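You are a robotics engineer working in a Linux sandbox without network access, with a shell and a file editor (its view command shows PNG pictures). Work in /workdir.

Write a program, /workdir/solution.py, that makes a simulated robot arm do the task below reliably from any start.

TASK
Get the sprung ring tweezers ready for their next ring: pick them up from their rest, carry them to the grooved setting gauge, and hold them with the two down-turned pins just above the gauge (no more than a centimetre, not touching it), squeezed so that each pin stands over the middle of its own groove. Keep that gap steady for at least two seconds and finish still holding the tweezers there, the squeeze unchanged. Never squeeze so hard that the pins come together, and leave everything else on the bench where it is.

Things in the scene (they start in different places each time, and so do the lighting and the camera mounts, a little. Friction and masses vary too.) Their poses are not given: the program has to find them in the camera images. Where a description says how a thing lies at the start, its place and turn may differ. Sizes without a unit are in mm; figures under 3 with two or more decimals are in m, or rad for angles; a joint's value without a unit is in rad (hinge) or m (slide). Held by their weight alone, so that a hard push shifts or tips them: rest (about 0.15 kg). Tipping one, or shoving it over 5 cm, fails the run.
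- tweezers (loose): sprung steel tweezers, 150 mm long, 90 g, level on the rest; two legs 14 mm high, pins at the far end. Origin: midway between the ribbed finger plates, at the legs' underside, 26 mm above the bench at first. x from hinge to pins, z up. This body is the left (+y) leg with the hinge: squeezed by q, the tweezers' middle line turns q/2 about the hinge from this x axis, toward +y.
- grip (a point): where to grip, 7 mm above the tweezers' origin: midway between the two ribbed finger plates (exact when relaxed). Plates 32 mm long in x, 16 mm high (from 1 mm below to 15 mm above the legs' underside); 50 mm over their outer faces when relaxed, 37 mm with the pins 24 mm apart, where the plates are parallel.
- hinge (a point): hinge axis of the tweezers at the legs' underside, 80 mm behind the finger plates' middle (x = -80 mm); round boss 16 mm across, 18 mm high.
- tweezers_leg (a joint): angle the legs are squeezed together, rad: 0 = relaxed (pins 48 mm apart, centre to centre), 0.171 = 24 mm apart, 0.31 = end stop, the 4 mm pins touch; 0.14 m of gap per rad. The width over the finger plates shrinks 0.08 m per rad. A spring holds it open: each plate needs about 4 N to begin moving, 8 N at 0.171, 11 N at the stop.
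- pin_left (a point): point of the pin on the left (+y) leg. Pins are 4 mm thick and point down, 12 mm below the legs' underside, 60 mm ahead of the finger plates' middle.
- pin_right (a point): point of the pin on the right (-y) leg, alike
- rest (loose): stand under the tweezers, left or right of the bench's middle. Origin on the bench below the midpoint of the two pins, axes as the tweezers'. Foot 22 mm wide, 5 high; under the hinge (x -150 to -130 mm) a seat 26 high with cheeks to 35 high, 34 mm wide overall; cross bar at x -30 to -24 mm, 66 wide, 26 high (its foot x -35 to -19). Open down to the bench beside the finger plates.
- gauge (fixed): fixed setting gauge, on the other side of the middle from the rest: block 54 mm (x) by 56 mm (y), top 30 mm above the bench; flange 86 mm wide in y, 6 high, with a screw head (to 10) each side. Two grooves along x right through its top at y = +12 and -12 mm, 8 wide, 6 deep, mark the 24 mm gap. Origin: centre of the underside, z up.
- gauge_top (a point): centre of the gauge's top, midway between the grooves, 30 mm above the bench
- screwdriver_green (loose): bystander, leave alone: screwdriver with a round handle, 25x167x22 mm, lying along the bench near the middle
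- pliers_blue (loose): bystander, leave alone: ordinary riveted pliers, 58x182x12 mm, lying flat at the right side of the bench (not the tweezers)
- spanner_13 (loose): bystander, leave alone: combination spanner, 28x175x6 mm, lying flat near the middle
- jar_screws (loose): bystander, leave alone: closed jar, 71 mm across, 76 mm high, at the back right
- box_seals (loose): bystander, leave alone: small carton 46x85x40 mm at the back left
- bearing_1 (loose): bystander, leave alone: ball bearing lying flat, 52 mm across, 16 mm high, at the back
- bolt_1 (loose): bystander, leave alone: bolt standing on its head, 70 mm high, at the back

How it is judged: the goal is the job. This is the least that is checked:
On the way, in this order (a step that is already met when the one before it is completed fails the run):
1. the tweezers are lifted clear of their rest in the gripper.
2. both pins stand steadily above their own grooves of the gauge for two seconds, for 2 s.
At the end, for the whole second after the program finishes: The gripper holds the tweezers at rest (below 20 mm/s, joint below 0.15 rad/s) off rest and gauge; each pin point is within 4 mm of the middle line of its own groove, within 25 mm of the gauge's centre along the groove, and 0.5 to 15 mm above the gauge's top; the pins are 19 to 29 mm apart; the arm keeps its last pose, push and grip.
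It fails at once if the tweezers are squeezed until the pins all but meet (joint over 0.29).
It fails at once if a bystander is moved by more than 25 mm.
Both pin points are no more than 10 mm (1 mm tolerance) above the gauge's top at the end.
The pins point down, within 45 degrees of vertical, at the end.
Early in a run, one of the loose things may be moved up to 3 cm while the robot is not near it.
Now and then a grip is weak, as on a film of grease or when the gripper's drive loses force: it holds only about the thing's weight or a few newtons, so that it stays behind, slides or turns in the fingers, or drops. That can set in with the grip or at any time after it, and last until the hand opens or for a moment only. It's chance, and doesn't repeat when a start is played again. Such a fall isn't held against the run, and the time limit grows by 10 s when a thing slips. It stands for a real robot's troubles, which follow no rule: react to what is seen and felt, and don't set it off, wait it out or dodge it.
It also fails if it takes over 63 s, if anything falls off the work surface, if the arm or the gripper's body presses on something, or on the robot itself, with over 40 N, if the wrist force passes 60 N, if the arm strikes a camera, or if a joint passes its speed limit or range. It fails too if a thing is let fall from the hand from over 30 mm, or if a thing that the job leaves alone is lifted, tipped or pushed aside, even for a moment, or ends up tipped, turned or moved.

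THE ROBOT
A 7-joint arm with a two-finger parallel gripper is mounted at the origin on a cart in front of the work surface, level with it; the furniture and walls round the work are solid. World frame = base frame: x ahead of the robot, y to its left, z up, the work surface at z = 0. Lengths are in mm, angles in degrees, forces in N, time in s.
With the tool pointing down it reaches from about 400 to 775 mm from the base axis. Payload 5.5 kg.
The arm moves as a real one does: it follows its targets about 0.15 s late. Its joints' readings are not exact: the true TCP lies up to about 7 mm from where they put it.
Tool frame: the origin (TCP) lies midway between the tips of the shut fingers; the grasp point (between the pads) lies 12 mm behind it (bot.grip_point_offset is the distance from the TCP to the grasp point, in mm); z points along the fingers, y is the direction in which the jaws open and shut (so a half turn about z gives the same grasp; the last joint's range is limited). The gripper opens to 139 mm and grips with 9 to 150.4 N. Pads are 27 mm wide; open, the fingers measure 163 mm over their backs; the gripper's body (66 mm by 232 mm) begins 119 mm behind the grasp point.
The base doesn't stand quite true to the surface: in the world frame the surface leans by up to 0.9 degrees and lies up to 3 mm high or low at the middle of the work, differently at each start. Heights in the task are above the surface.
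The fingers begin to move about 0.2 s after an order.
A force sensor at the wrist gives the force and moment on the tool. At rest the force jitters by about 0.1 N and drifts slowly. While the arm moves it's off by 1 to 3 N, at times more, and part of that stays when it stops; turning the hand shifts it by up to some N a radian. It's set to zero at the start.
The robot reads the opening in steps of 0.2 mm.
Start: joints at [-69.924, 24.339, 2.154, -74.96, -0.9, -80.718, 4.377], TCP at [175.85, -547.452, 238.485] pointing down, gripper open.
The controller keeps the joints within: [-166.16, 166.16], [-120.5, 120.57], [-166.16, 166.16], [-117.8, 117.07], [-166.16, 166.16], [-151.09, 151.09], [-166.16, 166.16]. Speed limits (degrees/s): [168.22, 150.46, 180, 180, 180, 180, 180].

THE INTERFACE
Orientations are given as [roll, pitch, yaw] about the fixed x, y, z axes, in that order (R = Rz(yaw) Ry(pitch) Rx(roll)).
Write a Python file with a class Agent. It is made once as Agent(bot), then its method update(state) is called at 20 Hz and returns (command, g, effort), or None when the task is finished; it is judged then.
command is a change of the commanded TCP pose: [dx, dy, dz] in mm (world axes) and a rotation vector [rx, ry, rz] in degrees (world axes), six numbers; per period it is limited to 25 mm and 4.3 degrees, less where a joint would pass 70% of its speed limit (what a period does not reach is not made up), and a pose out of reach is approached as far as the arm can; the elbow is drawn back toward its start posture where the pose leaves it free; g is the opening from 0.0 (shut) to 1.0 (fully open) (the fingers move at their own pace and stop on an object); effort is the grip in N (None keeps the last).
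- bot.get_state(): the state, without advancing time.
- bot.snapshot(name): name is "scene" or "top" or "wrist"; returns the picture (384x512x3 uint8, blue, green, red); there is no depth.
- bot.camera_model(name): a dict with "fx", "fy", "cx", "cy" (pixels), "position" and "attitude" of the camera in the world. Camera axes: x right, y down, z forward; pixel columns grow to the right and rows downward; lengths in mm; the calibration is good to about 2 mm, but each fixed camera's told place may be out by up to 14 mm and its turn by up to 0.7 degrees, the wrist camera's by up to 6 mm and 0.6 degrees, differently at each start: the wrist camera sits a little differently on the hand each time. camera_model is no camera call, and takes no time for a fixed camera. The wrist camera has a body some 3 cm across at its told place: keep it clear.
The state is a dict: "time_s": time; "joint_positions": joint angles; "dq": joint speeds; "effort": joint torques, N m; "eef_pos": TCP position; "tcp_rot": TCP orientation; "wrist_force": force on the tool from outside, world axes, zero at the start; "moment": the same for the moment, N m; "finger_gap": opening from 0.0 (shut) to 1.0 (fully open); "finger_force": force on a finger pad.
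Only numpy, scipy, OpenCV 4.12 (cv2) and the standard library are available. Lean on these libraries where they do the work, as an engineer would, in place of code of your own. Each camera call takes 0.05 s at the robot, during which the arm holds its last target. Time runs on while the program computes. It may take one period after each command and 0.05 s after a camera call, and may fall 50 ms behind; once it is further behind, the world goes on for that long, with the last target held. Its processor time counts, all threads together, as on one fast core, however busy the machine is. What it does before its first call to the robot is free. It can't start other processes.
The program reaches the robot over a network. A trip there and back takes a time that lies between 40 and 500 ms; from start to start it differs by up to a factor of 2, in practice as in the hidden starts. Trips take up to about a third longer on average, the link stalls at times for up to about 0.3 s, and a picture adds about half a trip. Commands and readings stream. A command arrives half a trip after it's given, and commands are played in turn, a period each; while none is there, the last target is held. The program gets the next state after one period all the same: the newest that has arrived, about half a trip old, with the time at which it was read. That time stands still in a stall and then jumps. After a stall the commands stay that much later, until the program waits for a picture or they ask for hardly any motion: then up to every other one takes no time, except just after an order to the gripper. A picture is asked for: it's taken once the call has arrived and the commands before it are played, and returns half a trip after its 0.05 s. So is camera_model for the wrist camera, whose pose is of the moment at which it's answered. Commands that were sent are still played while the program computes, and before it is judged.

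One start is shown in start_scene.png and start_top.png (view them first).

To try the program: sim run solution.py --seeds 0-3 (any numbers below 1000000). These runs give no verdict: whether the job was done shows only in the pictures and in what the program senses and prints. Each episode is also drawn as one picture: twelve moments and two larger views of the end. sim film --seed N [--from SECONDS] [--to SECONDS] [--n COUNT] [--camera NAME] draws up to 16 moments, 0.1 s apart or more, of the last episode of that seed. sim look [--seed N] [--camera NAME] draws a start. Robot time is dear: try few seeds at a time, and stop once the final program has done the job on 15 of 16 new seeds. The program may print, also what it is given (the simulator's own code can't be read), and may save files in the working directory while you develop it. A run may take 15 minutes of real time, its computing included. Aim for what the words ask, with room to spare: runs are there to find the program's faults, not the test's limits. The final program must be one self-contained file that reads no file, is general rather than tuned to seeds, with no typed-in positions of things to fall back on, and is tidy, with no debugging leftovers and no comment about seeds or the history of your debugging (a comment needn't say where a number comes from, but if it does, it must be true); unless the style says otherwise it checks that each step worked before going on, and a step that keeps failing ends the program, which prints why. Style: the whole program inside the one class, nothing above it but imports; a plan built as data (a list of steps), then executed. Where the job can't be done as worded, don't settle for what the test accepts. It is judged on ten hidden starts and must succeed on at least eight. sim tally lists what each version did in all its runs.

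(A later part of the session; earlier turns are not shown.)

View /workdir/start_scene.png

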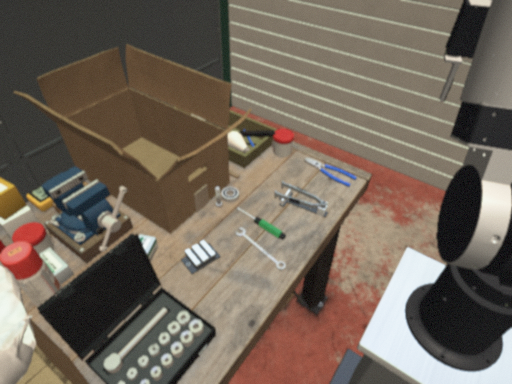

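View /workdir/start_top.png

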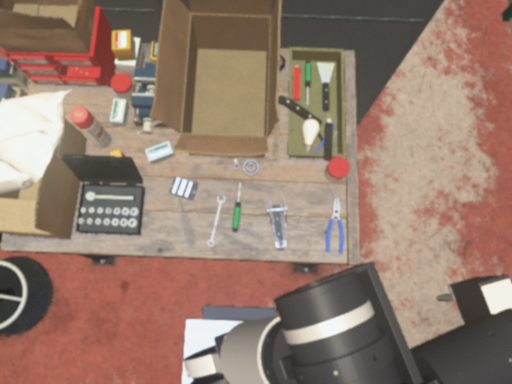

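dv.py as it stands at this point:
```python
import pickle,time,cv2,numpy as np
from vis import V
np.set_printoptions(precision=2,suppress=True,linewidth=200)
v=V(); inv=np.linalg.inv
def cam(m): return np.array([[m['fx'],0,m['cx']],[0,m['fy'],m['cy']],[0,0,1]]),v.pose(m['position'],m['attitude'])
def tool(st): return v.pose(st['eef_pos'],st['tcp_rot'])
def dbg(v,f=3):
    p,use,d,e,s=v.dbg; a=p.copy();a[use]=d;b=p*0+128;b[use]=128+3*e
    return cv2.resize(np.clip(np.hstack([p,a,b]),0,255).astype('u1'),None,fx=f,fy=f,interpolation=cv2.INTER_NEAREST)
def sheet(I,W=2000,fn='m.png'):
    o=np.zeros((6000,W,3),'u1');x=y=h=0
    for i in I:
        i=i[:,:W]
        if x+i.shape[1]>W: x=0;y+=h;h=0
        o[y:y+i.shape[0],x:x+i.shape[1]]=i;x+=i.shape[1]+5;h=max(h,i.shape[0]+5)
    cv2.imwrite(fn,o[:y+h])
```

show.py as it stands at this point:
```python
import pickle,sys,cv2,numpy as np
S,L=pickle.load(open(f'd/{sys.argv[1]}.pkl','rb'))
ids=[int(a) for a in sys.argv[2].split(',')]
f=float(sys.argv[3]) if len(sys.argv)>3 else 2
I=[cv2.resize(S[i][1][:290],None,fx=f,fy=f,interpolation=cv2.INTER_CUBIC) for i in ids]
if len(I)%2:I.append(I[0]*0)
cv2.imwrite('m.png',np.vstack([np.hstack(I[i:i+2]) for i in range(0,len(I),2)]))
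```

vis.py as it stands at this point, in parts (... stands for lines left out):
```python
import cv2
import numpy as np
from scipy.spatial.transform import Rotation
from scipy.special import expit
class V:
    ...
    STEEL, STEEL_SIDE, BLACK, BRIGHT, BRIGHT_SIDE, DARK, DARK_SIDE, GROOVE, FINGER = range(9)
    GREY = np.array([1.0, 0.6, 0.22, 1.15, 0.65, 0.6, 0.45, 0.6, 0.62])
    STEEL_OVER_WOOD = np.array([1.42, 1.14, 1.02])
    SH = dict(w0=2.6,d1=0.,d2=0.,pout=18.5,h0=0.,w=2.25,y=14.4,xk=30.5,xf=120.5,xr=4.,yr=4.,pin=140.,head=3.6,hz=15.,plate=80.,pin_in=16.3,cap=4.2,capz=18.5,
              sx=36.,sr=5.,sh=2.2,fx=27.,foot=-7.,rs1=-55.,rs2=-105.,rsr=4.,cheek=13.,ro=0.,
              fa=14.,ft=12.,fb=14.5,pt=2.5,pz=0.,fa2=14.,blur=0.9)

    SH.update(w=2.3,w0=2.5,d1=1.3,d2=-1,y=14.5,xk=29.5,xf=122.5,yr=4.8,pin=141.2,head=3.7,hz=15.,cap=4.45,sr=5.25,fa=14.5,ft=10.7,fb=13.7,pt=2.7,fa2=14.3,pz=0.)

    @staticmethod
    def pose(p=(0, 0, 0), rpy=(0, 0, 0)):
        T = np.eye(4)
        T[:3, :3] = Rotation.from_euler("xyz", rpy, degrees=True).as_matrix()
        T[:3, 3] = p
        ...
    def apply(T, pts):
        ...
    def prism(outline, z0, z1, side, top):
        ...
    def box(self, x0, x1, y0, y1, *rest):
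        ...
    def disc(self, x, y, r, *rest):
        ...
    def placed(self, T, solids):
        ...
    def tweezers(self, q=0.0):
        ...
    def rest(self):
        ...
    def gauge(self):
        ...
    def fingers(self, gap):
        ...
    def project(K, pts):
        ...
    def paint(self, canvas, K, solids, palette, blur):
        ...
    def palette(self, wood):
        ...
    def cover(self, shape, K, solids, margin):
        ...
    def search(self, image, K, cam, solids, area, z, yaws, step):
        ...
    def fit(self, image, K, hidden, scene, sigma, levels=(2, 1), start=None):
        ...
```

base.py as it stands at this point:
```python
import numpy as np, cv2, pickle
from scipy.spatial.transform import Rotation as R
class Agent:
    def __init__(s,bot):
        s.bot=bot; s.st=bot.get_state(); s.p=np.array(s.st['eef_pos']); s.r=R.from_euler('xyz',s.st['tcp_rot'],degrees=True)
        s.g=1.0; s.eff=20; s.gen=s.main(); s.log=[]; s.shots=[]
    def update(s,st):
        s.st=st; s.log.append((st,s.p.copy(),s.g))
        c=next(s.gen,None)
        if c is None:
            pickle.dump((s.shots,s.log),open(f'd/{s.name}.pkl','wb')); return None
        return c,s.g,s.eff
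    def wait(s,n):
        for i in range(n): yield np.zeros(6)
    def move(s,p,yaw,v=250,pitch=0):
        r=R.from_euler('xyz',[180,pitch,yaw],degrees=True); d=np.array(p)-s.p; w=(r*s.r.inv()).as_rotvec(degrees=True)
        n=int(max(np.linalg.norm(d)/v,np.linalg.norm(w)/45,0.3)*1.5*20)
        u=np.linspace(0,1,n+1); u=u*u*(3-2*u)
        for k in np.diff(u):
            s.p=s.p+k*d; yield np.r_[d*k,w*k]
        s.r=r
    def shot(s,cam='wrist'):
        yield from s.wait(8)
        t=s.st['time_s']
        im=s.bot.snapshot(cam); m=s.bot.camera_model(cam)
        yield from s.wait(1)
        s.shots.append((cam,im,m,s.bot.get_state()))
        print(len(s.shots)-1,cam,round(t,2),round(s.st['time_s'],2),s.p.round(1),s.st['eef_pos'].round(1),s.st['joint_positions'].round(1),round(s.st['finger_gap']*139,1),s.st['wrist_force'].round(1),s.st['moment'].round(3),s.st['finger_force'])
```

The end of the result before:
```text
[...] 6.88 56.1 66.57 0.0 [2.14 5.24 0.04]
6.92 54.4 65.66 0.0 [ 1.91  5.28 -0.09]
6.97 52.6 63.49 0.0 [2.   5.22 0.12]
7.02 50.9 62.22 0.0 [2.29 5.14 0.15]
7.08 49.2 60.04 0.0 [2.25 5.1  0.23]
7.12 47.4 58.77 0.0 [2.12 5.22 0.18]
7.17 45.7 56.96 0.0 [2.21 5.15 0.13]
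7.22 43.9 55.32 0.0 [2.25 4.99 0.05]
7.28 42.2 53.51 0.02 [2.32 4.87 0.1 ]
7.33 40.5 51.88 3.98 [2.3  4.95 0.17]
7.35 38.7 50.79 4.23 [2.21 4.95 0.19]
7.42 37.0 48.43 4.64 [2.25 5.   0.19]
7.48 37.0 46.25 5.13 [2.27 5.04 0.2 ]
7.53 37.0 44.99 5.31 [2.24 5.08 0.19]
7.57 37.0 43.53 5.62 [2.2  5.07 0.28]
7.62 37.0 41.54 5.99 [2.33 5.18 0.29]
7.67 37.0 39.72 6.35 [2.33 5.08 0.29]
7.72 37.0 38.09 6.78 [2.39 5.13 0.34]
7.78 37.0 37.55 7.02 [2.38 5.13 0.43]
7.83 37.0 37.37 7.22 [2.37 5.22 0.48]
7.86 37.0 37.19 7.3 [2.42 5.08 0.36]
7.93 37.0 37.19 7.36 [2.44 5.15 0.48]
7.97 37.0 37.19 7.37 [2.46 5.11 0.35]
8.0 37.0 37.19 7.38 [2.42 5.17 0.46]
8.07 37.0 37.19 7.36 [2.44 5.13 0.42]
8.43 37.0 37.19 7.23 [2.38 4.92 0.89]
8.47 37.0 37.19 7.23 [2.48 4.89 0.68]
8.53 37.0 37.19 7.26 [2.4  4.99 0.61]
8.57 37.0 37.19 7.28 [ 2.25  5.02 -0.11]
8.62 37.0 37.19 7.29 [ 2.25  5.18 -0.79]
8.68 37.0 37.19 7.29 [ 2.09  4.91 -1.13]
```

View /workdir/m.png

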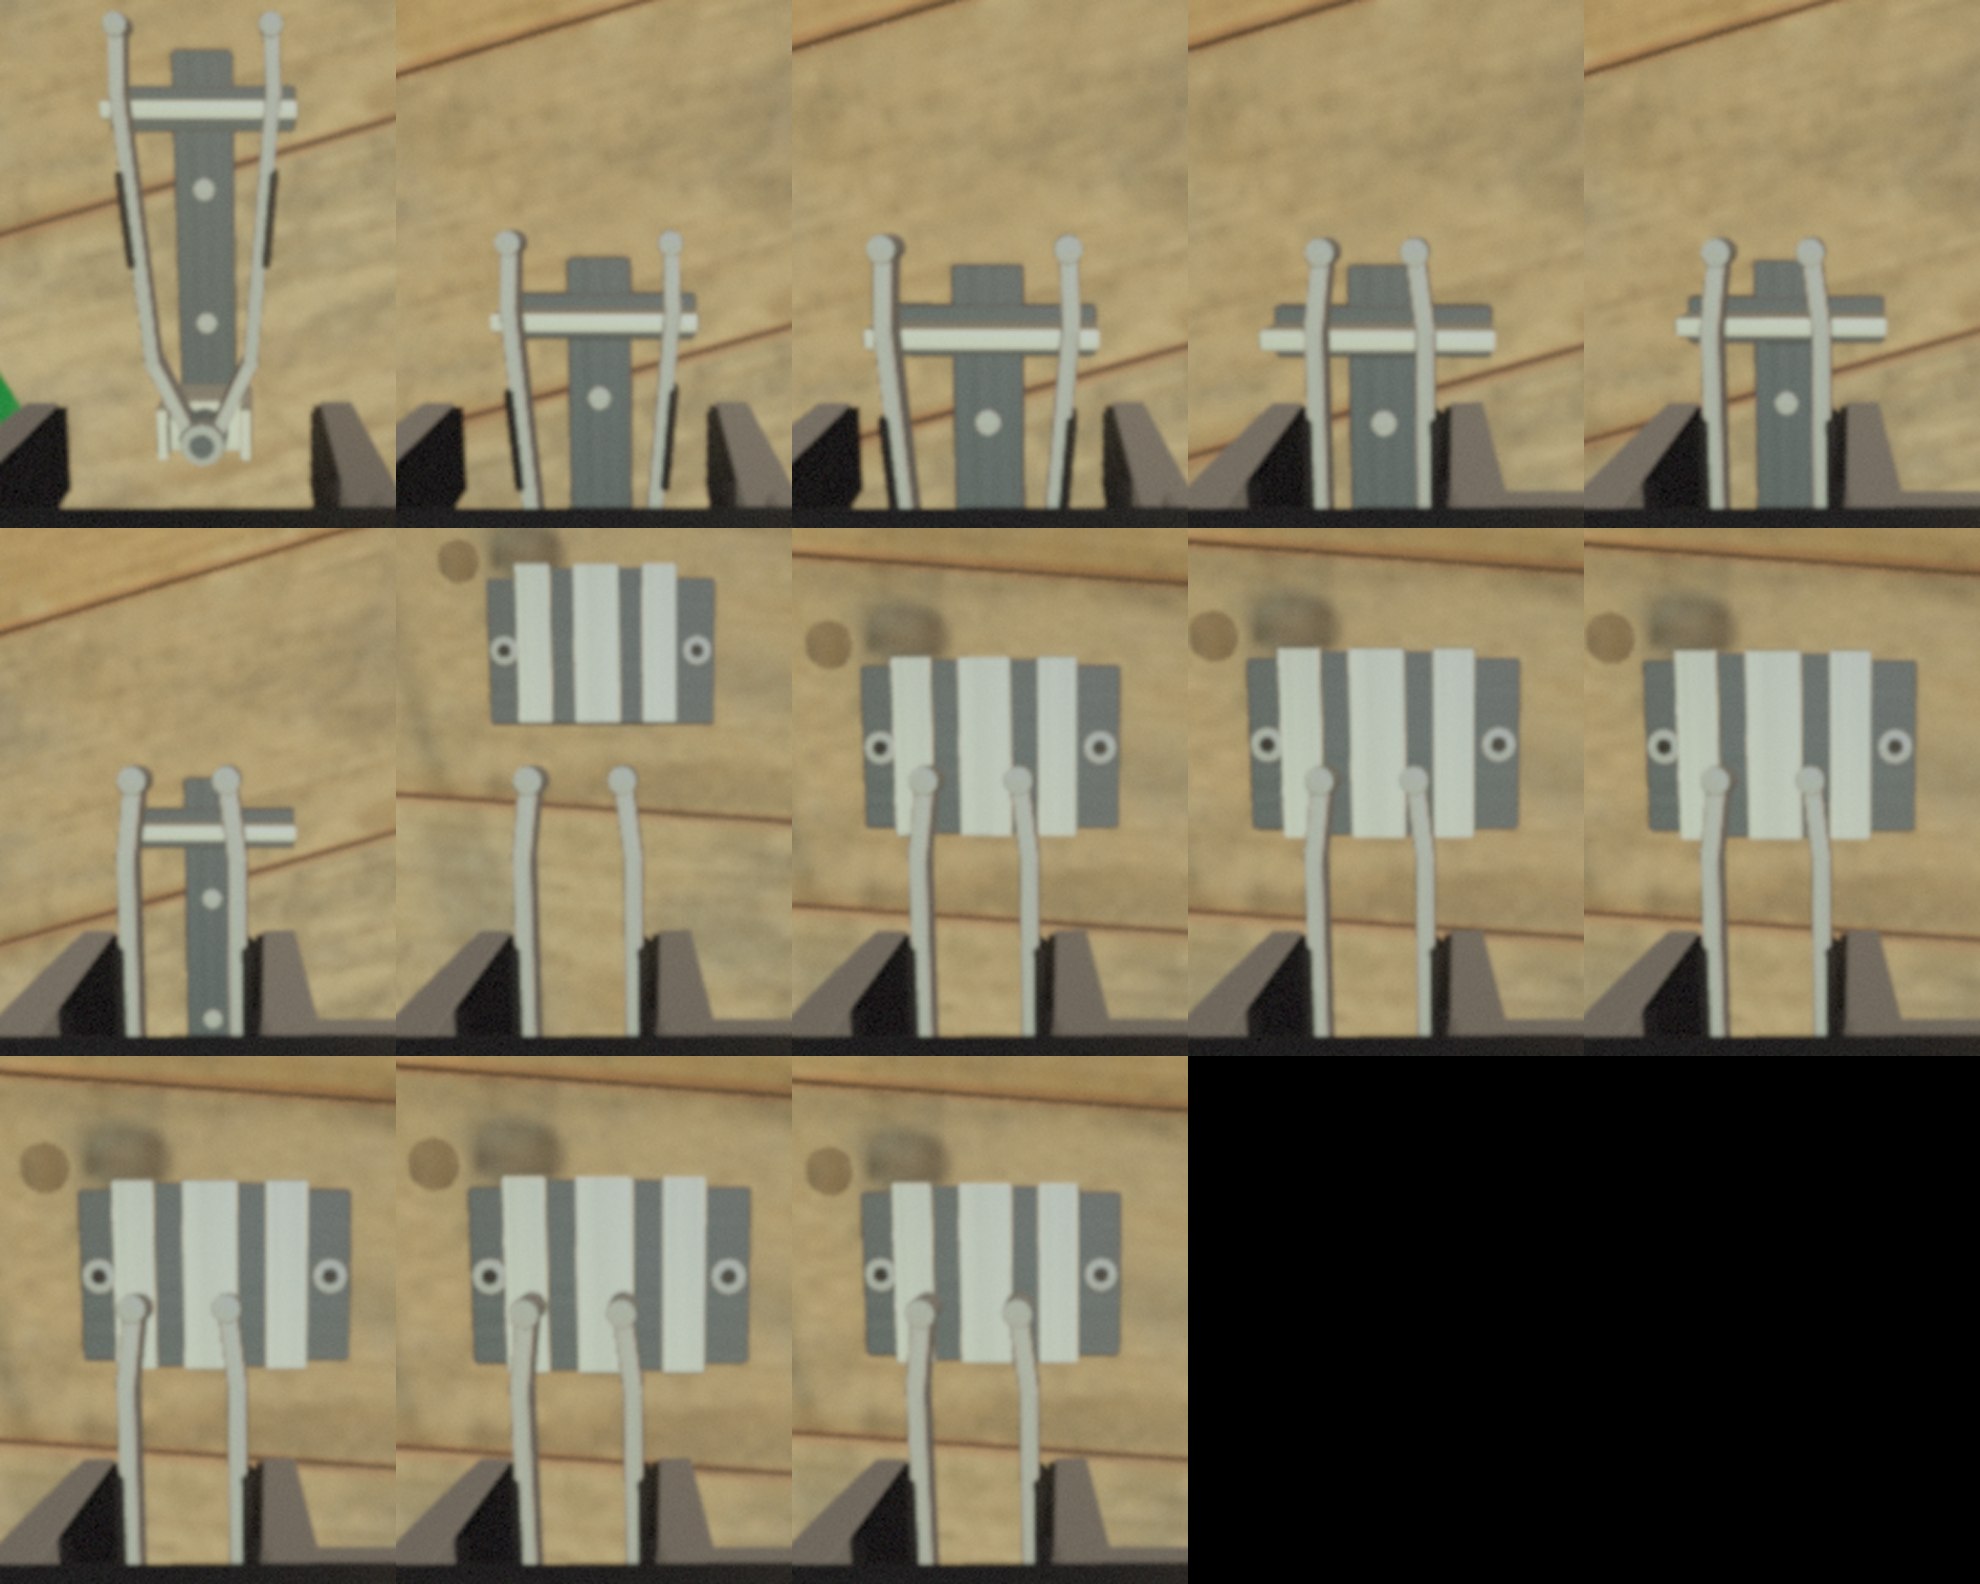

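```bash
cd /workdir; sed -i 's/pin=141.2,head=3.7,hz=15.,/pin=141.,head=3.6,hz=16.,ro=0.9,pin_in=15.9,pout=18.3,plate=80.3,/; s/y=14.5,xk=29.5/y=14.7,xk=30./' vis.py; cat > t5.py <<'E'
from dv import *
from scipy.spatial.transform import Rotation as R
S,L=pickle.load(open('d/p2.pkl','rb'))
I=[]
def six(T): return np.r_[T[:3,3],R.from_matrix(T[:3,:3]).as_euler('xyz',degrees=True)]
P6=lambda x:v.pose(x[:3],x[3:6])
_,im,m,st=S[0];K,C=cam(m);M=inv(C)@tool(st)
hid=np.zeros(im.shape[:2],bool);hid[246:]=1
x,q=v.fit(im,K,hid,lambda x:v.placed(M@v.pose(x),v.fingers(70)),[5,5,5],(4,2,1));print(x,q);M=M@v.pose(x)
F=v.pose((0,0,0),(180,0,0))
def view(i):
    _,im,m,st=S[i];gap=st['finger_gap']*139
    hid=v.cover(im.shape,K,v.placed(M,v.fingers(gap)),3);hid[252:]=1
    return im,hid,tool(st),gap
W=v.pose((479.6,-148,21.3),(0,0,-15.4));tw=v.tweezers();rs=v.rest()
for i in range(3):
    im,hid,T,gap=view(i);A=M@inv(T)@W
    x,q=v.fit(im,K,hid,lambda x:v.placed(A@P6(x),rs+tw),[10,10,10,1.5,1.5,5]);print(i,six(W@P6(x)),q)
    if i==0:W0=W@P6(x)
H=inv(tool(S[3][3]))@W0;print(six(F@H))
G=v.pose((545,136,23),(0,0,4.6));ga=v.gauge()
for i in range(3,13):
  for mode in (0,1):
    im,hid,T,gap=view(i);A=M@inv(T);q0=0.171-(gap-37)/80
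    if i==3 and mode==0:
        x,q=v.fit(im,K,hid,lambda x:v.placed(A@W0,rs)+v.placed(M@H@P6(x),v.tweezers(q0+x[6]/140)),[2,2,.01,.01,.01,2,2]);print(i,x,q);H=H@P6(x);dq=x[6]/140
    sig=[3,.01,3,.01,5,.01,.01] if mode==0 else [3,.2,1,.2,5,.2,.1]
    B,so=(W0,rs) if i<6 else (G,ga);t=time.process_time()
    x,q=v.fit(im,K,hid,lambda x:v.placed(A@B@P6(x[7:]),so)+v.placed(M@H@v.pose((0,0,7))@P6(x)@v.pose((0,0,-7)),v.tweezers(q0+dq+x[6]/140)),sig+[5,5,5,1.5,1.5,3])
    Hn=H@v.pose((0,0,7))@P6(x)@v.pose((0,0,-7));Bn=B@P6(x[7:])
    print(i,x[:7],v.dbg[4][[0,2,4]],six(Bn),'pins',v.apply(inv(Bn)@T@Hn,[(61,0,-12)])[0],'fixed',v.apply(inv(Bn)@T@H,[(61,0,-12)])[0],round(q,3),round(time.process_time()-t,2))
  if i in(3,6,8,12):I.append(dbg(v))
sheet(I)
E
OMP_NUM_THREADS=1 python3 t5.py
```

View /workdir/m.png

```text
[-3.49 -3.33 -3.97] 0.992933
0 [ 478.04 -146.77   18.84    0.15    2.72  -15.36] 0.97723114
1 [ 478.5  -147.82   18.71    0.08    1.81  -15.42] 0.98062634
2 [ 478.59 -148.06   19.06    0.25    2.06  -15.44] 0.980058
[-1.8   0.89  0.17  0.16  2.76  0.04]
3 [-1.61 -0.51 -0.    0.   -0.    0.33  0.07] 0.9329824
3 [-0.08  0.   -0.06 -0.   -0.23 -0.    0.  ] [0.07 0.22 0.31] [ 478.44 -148.2    20.26   -0.19    2.03  -15.53] pins [ 58.53   1.36 -13.97] fixed [ 58.53   1.36 -14.15] 0.977 0.98
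3 [-0.07  0.11 -0.77  0.02 -0.42 -0.07 -0.05] [0.07 0.43 0.39] [ 478.44 -148.2    20.26   -0.19    2.03  -15.53] pins [ 58.59   1.4  -14.48] fixed [ 58.53   1.36 -14.15] 0.977 1.09
4 [-0.07 -0.    0.18  0.   -0.14 -0.   -0.  ] [0.07 0.23 0.31] [ 477.93 -147.76   18.46   -0.25    2.19  -15.47] pins [58.02  0.91 16.28] fixed [58.04  0.92 15.94] 0.981 1.18
4 [-0.05  0.12 -0.54  0.07 -0.52 -0.11 -0.05] [0.07 0.43 0.39] [ 477.93 -147.77   18.47   -0.25    2.19  -15.47] pins [58.16  0.95 15.94] fixed [58.04  0.92 15.93] 0.981 1.09
5 [-0.08  0.    0.01 -0.   -0.17 -0.    0.  ] [0.06 0.22 0.3 ] [ 478.45 -147.9    22.72   -0.44    1.98  -15.44] pins [55.6   0.29 66.18] fixed [55.62  0.3  65.99] 0.979 1.04
5 [-0.06  0.1  -0.63  0.01 -0.52 -0.1  -0.04] [0.07 0.43 0.38] [ 478.45 -147.91   22.71   -0.43    1.98  -15.44] pins [55.73  0.31 65.94] fixed [55.62  0.31 66.01] 0.979 1.37
6 [-0.11 -0.   -0.23  0.   -0.23 -0.   -0.  ] [0.07 0.24 0.34] [545.38 137.3   21.71   0.17   1.59   4.68] pins [-45.13  -0.18  59.6 ] fixed [-45.1   -0.17  59.58] 0.988 1.74
6 [-0.09  0.08 -0.7  -0.02 -0.57 -0.12 -0.08] [0.08 0.46 0.43] [545.38 137.3   21.72   0.17   1.59   4.68] pins [-45.01  -0.23  59.48] fixed [-45.1   -0.17  59.58] 0.988 1.66
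7 [-0.28 -0.    0.2   0.    0.95 -0.   -0.  ] [0.08 0.26 0.4 ] [545.96 136.89  23.19   0.22   1.06   4.6 ] pins [-9.33  0.43 12.76] fixed [-8.71  0.44 13.55] 0.989 1.44
7 [-0.11  0.12 -0.61 -0.03 -0.43 -0.26 -0.08] [0.1  0.45 0.55] [545.96 136.89  23.18   0.22   1.06   4.6 ] pins [-8.68  0.27 13.42] fixed [-8.71  0.44 13.56] 0.989 1.39
8 [-0.28 -0.    0.2   0.    0.85 -0.   -0.  ] [0.08 0.26 0.41] [546.47 136.48  22.98   0.25   1.08   4.58] pins [-10.19   0.6   -1.31] fixed [-9.6   0.61 -0.62] 0.99 1.21
8 [-0.1   0.12 -0.6   0.02 -0.51 -0.24 -0.07] [0.11 0.45 0.63] [546.46 136.48  22.97   0.24   1.09   4.58] pins [-9.53  0.47 -0.67] fixed [-9.6   0.61 -0.61] 0.99 1.12
9 [-0.31 -0.    0.22  0.    0.89 -0.   -0.  ] [0.08 0.27 0.41] [545.97 136.26  22.94   0.26   1.28   4.51] pins [-9.66  0.76 -1.32] fixed [-9.04  0.77 -0.61] 0.99 1.25
9 [-0.13  0.12 -0.6   0.03 -0.4  -0.24 -0.07] [0.11 0.46 0.63] [545.97 136.26  22.94   0.26   1.28   4.51] pins [-9.04  0.65 -0.78] fixed [-9.03  0.77 -0.62] 0.99 1.04
10 [-0.12 -0.   -0.19  0.   -0.42 -0.   -0.  ] [0.06 0.23 0.29] [546.04 136.35  22.68   0.13   1.29   4.56] pins [-8.61  6.62 -0.11] fixed [-8.63  6.63 -0.37] 0.989 1.27
10 [-0.14  0.13 -1.06  0.11 -0.86 -0.17 -0.15] [0.06 0.44 0.33] [546.04 136.35  22.68   0.13   1.29   4.56] pins [-8.5   6.62 -0.51] fixed [-8.63  6.63 -0.37] 0.99 1.53
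11 [-0.14 -0.   -0.18  0.   -5.71 -0.   -0.  ] [0.05 0.21 0.23] [546.29 136.21  23.06   0.27   1.79   4.54] pins [-7.08  6.81 -3.87] fixed [-8.63  6.8  -9.84] 0.989 2.03
11 [-0.1   0.08 -0.79  0.1  -6.03 -0.13 -0.16] [0.05 0.44 0.25] [546.29 136.2   23.08   0.27   1.79   4.54] pins [-6.97  6.8  -4.15] fixed [-8.63  6.8  -9.85] 0.989 1.82
12 [-0.2  -0.01 -0.12  0.   -4.99 -0.01 -0.  ] [0.07 0.22 0.29] [545.99 136.17  22.96   0.23   1.91   4.59] pins [-8.15  0.84 17.55] fixed [-9.44  0.83 12.31] 0.988 1.83
12 [-0.03  0.09 -0.55 -0.07 -6.   -0.28 -0.1 ] [0.07 0.45 0.31] [545.99 136.17  22.94   0.23   1.91   4.59] pins [-7.73  0.62 18.22] fixed [-9.44  0.83 12.32] 0.988 1.68
```

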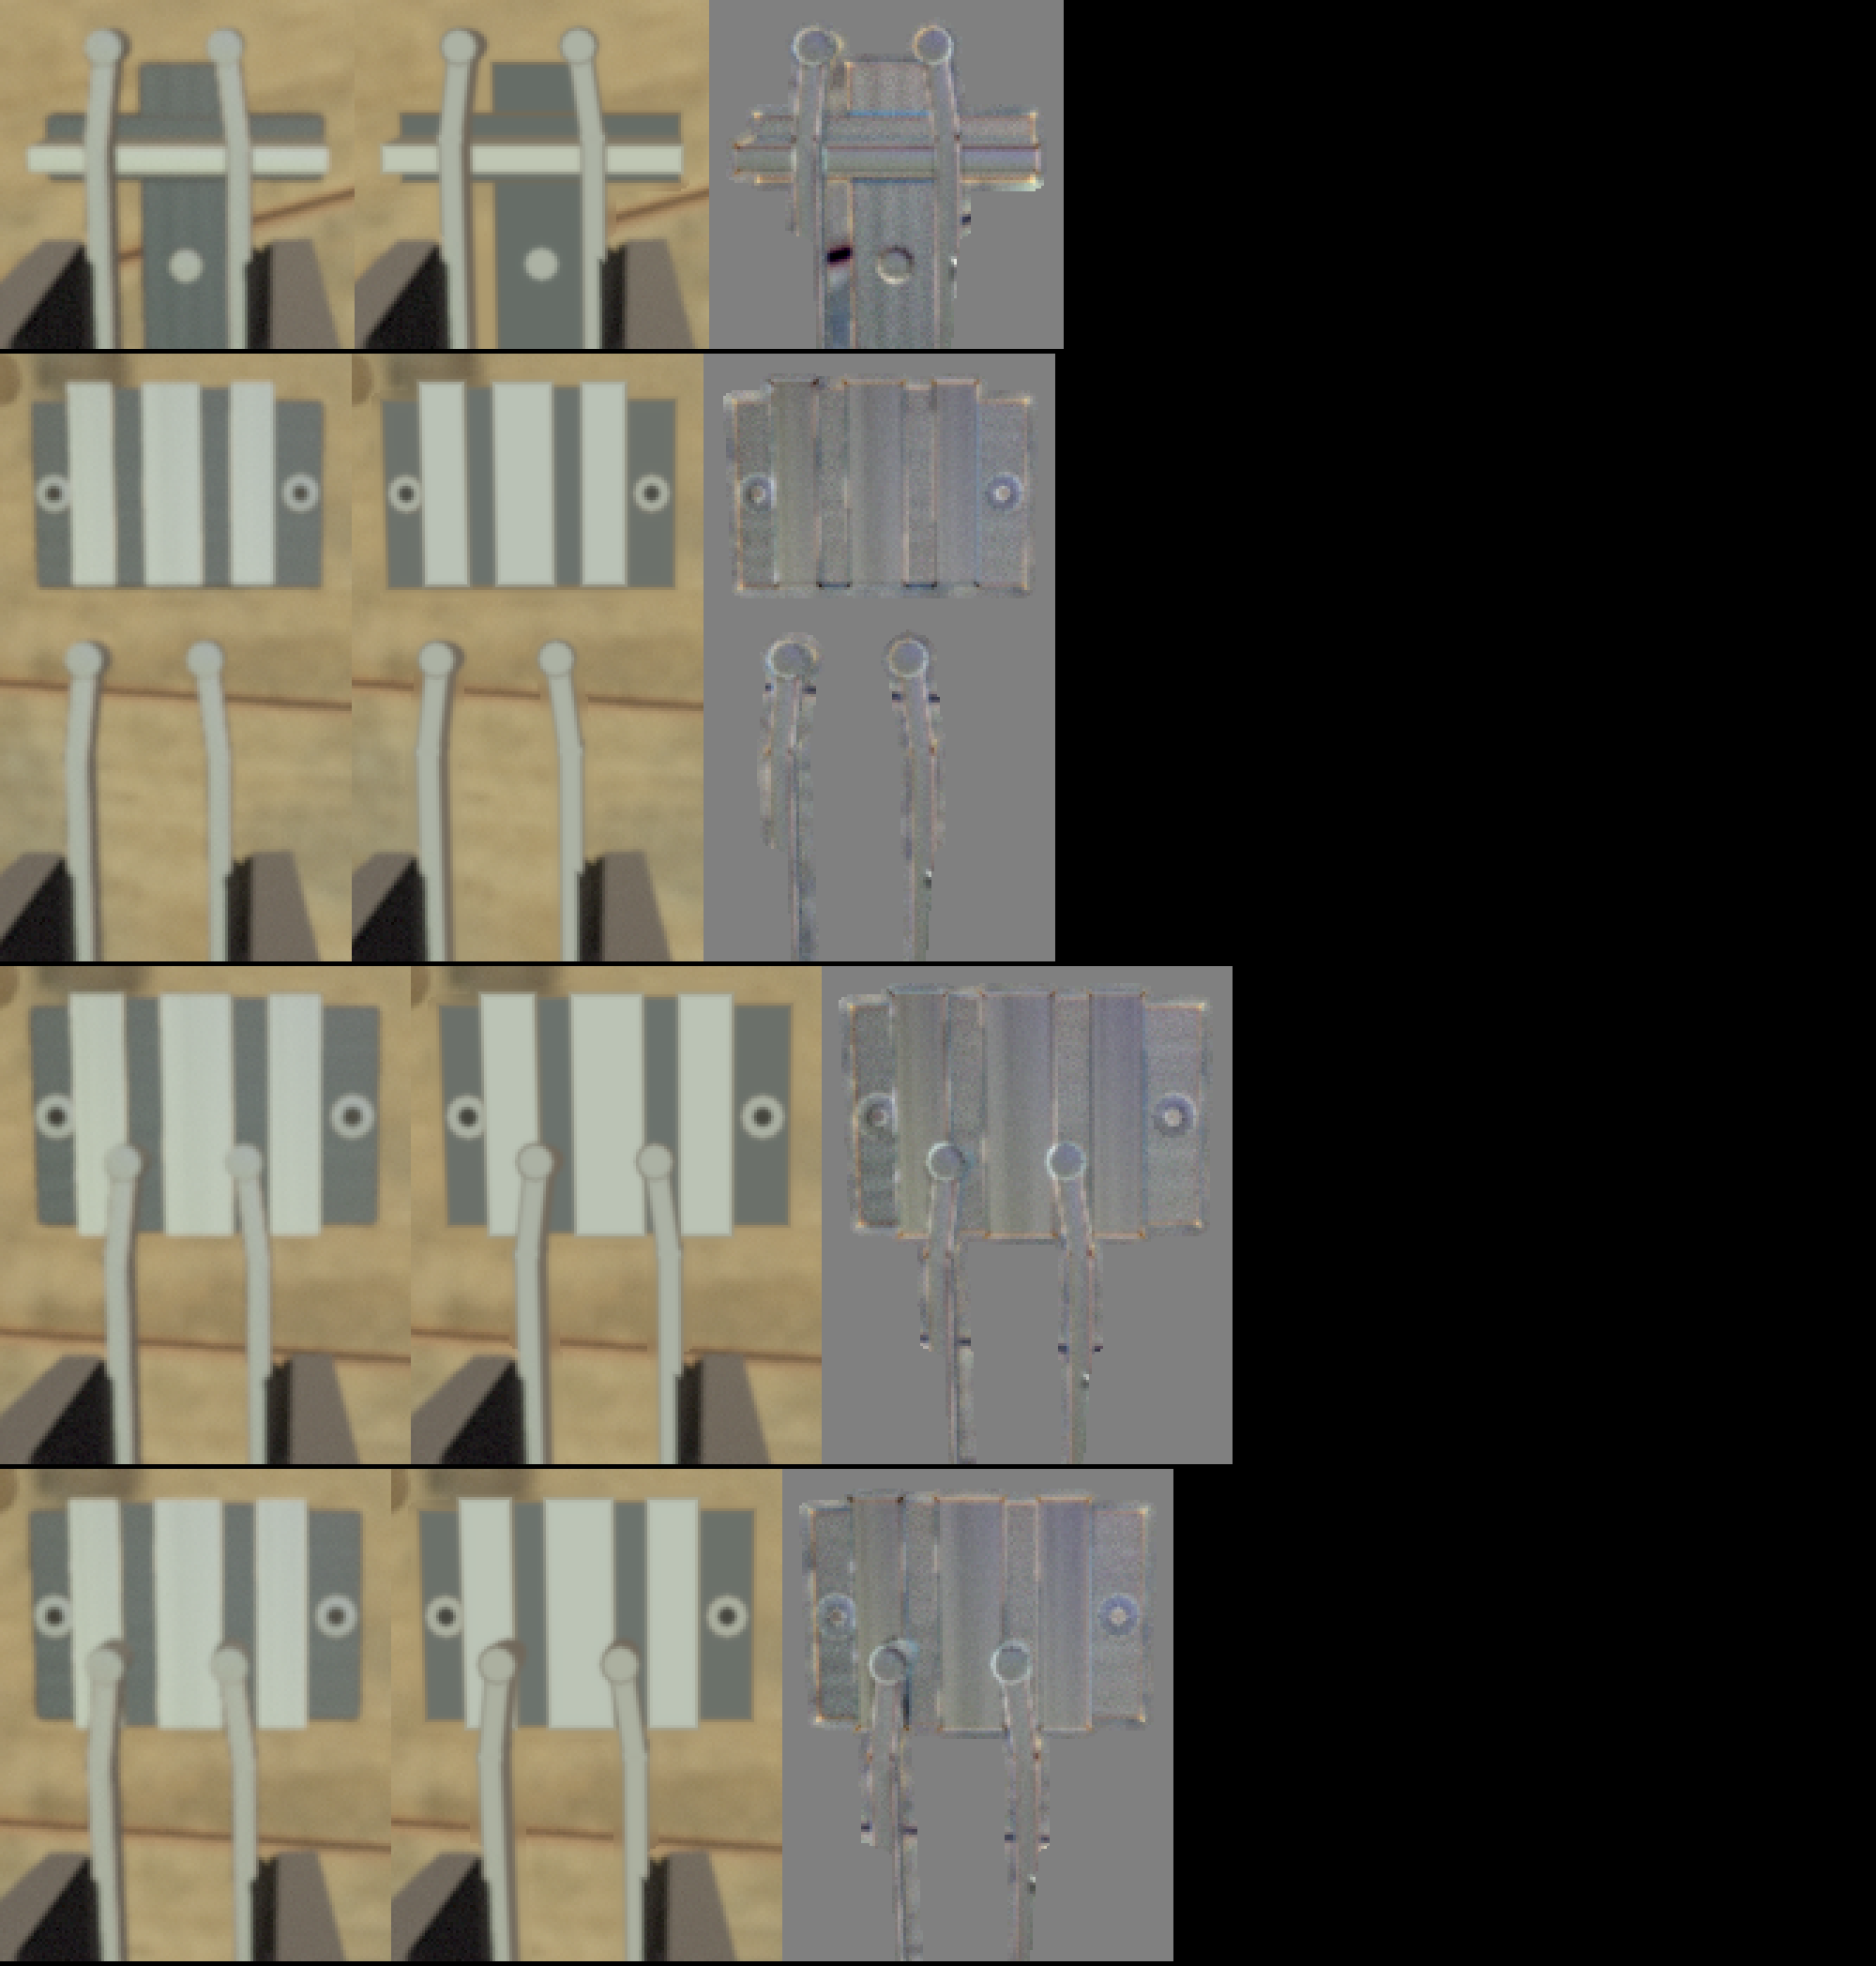

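```bash
cd /workdir; sed 's/def move(s,p,yaw,v=250,pitch=0)/def move(s,p,yaw,v=250,pitch=0,roll=0)/; s/\[180,pitch,yaw\]/[180+roll,pitch,yaw]/' base.py > p3.py; cat >> p3.py <<'E'
    name='p3'
    def main(s):
        s.g=110/139
        g=np.array([478.5,-147.8,19]);c,sn=np.cos(np.radians(-15.4)),np.sin(np.radians(-15.4))
        X=np.array([c,sn,0]);Y=np.array([-sn,c,0]);Z=np.array([0,0,1.])
        for p,yaw,pi,ro in [(g-50*X+60*Z,-30,8,0),(g-55*X+50*Z+25*Y,-5,12,-25),(g-55*X+50*Z-35*Y,-25,12,28),(g-45*X+45*Z,-22,25,0),
                            (g-55*X+50*Z-30*Y,-75,20,0),(g+15*X+45*Z,-8,-8,10)]:
            yield from s.move(p,yaw,pitch=pi,roll=ro); yield from s.shot()
E
sim run p3.py --seeds 1; python3 show.py p3 0,1,2,3,4,5
```

View /workdir/m.png

```text
seed 1: ran (17.32 s)
  peaks (forces smoothed over 0.04 s; joint_speed as a share of its limit): {'wrist_N': 1.53, 'joint_speed': 0.26}
  printed:
    0 wrist 3.42 3.76 [ 430.3 -134.5   79. ] [ 430.6 -134.7   79.3] [ -20.3   23.7    7.3 -102.1   -0.8  -62.    17.1] 109.9 [ 2.8  3.5 -1.1] [-0.116 -0.258  0.057] 0.0
    1 wrist 5.41 5.72 [ 432.1 -109.1   69. ] [ 431.7 -109.6   69.5] [   9.8   31.7    1.8 -103.2  -23.8  -65.9   27.6] 109.9 [ 2.5  7.6 -2.4] [ 0.997 -0.5    0.117] 0.0
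    2 wrist 8.15 8.49 [ 416.2 -166.9   69. ] [ 416.8 -167.    69.6] [-44.6  34.    5.3 -93.1  22.1 -73.  -22.1] 109.9 [ 2.2  1.8 -0.8] [-1.167  0.072  0.024] 0.0
    3 wrist 9.94 10.3 [ 435.1 -135.8   64. ] [ 435.  -136.3   64.6] [-18.6  41.2   5.3 -79.7  -0.1 -83.9   8.2] 109.9 [ 3.5  3.6 -2.7] [-0.308 -0.93   0.066] 0.0
    4 wrist 12.45 12.8 [ 417.5 -162.1   69. ] [ 417.5 -162.3   69.4] [-28.2  32.6  -3.5 -92.1  16.4 -70.9  36.1] 109.9 [-0.  -1.  -1.6] [-0.776 -0.186 -0.009] 0.0
    5 wrist 15.53 15.94 [ 493.  -151.8   64. ] [ 493.1 -151.9   64.4] [ -27.6   22.1    5.4 -106.8   13.3  -46.7  -24.1] 109.9 [1.3 5.  0.9] [-0.328  0.376  0.094] 0.0
seed 1 drawn, picture: /workdir/pics/film_4_1.png
1 run
```

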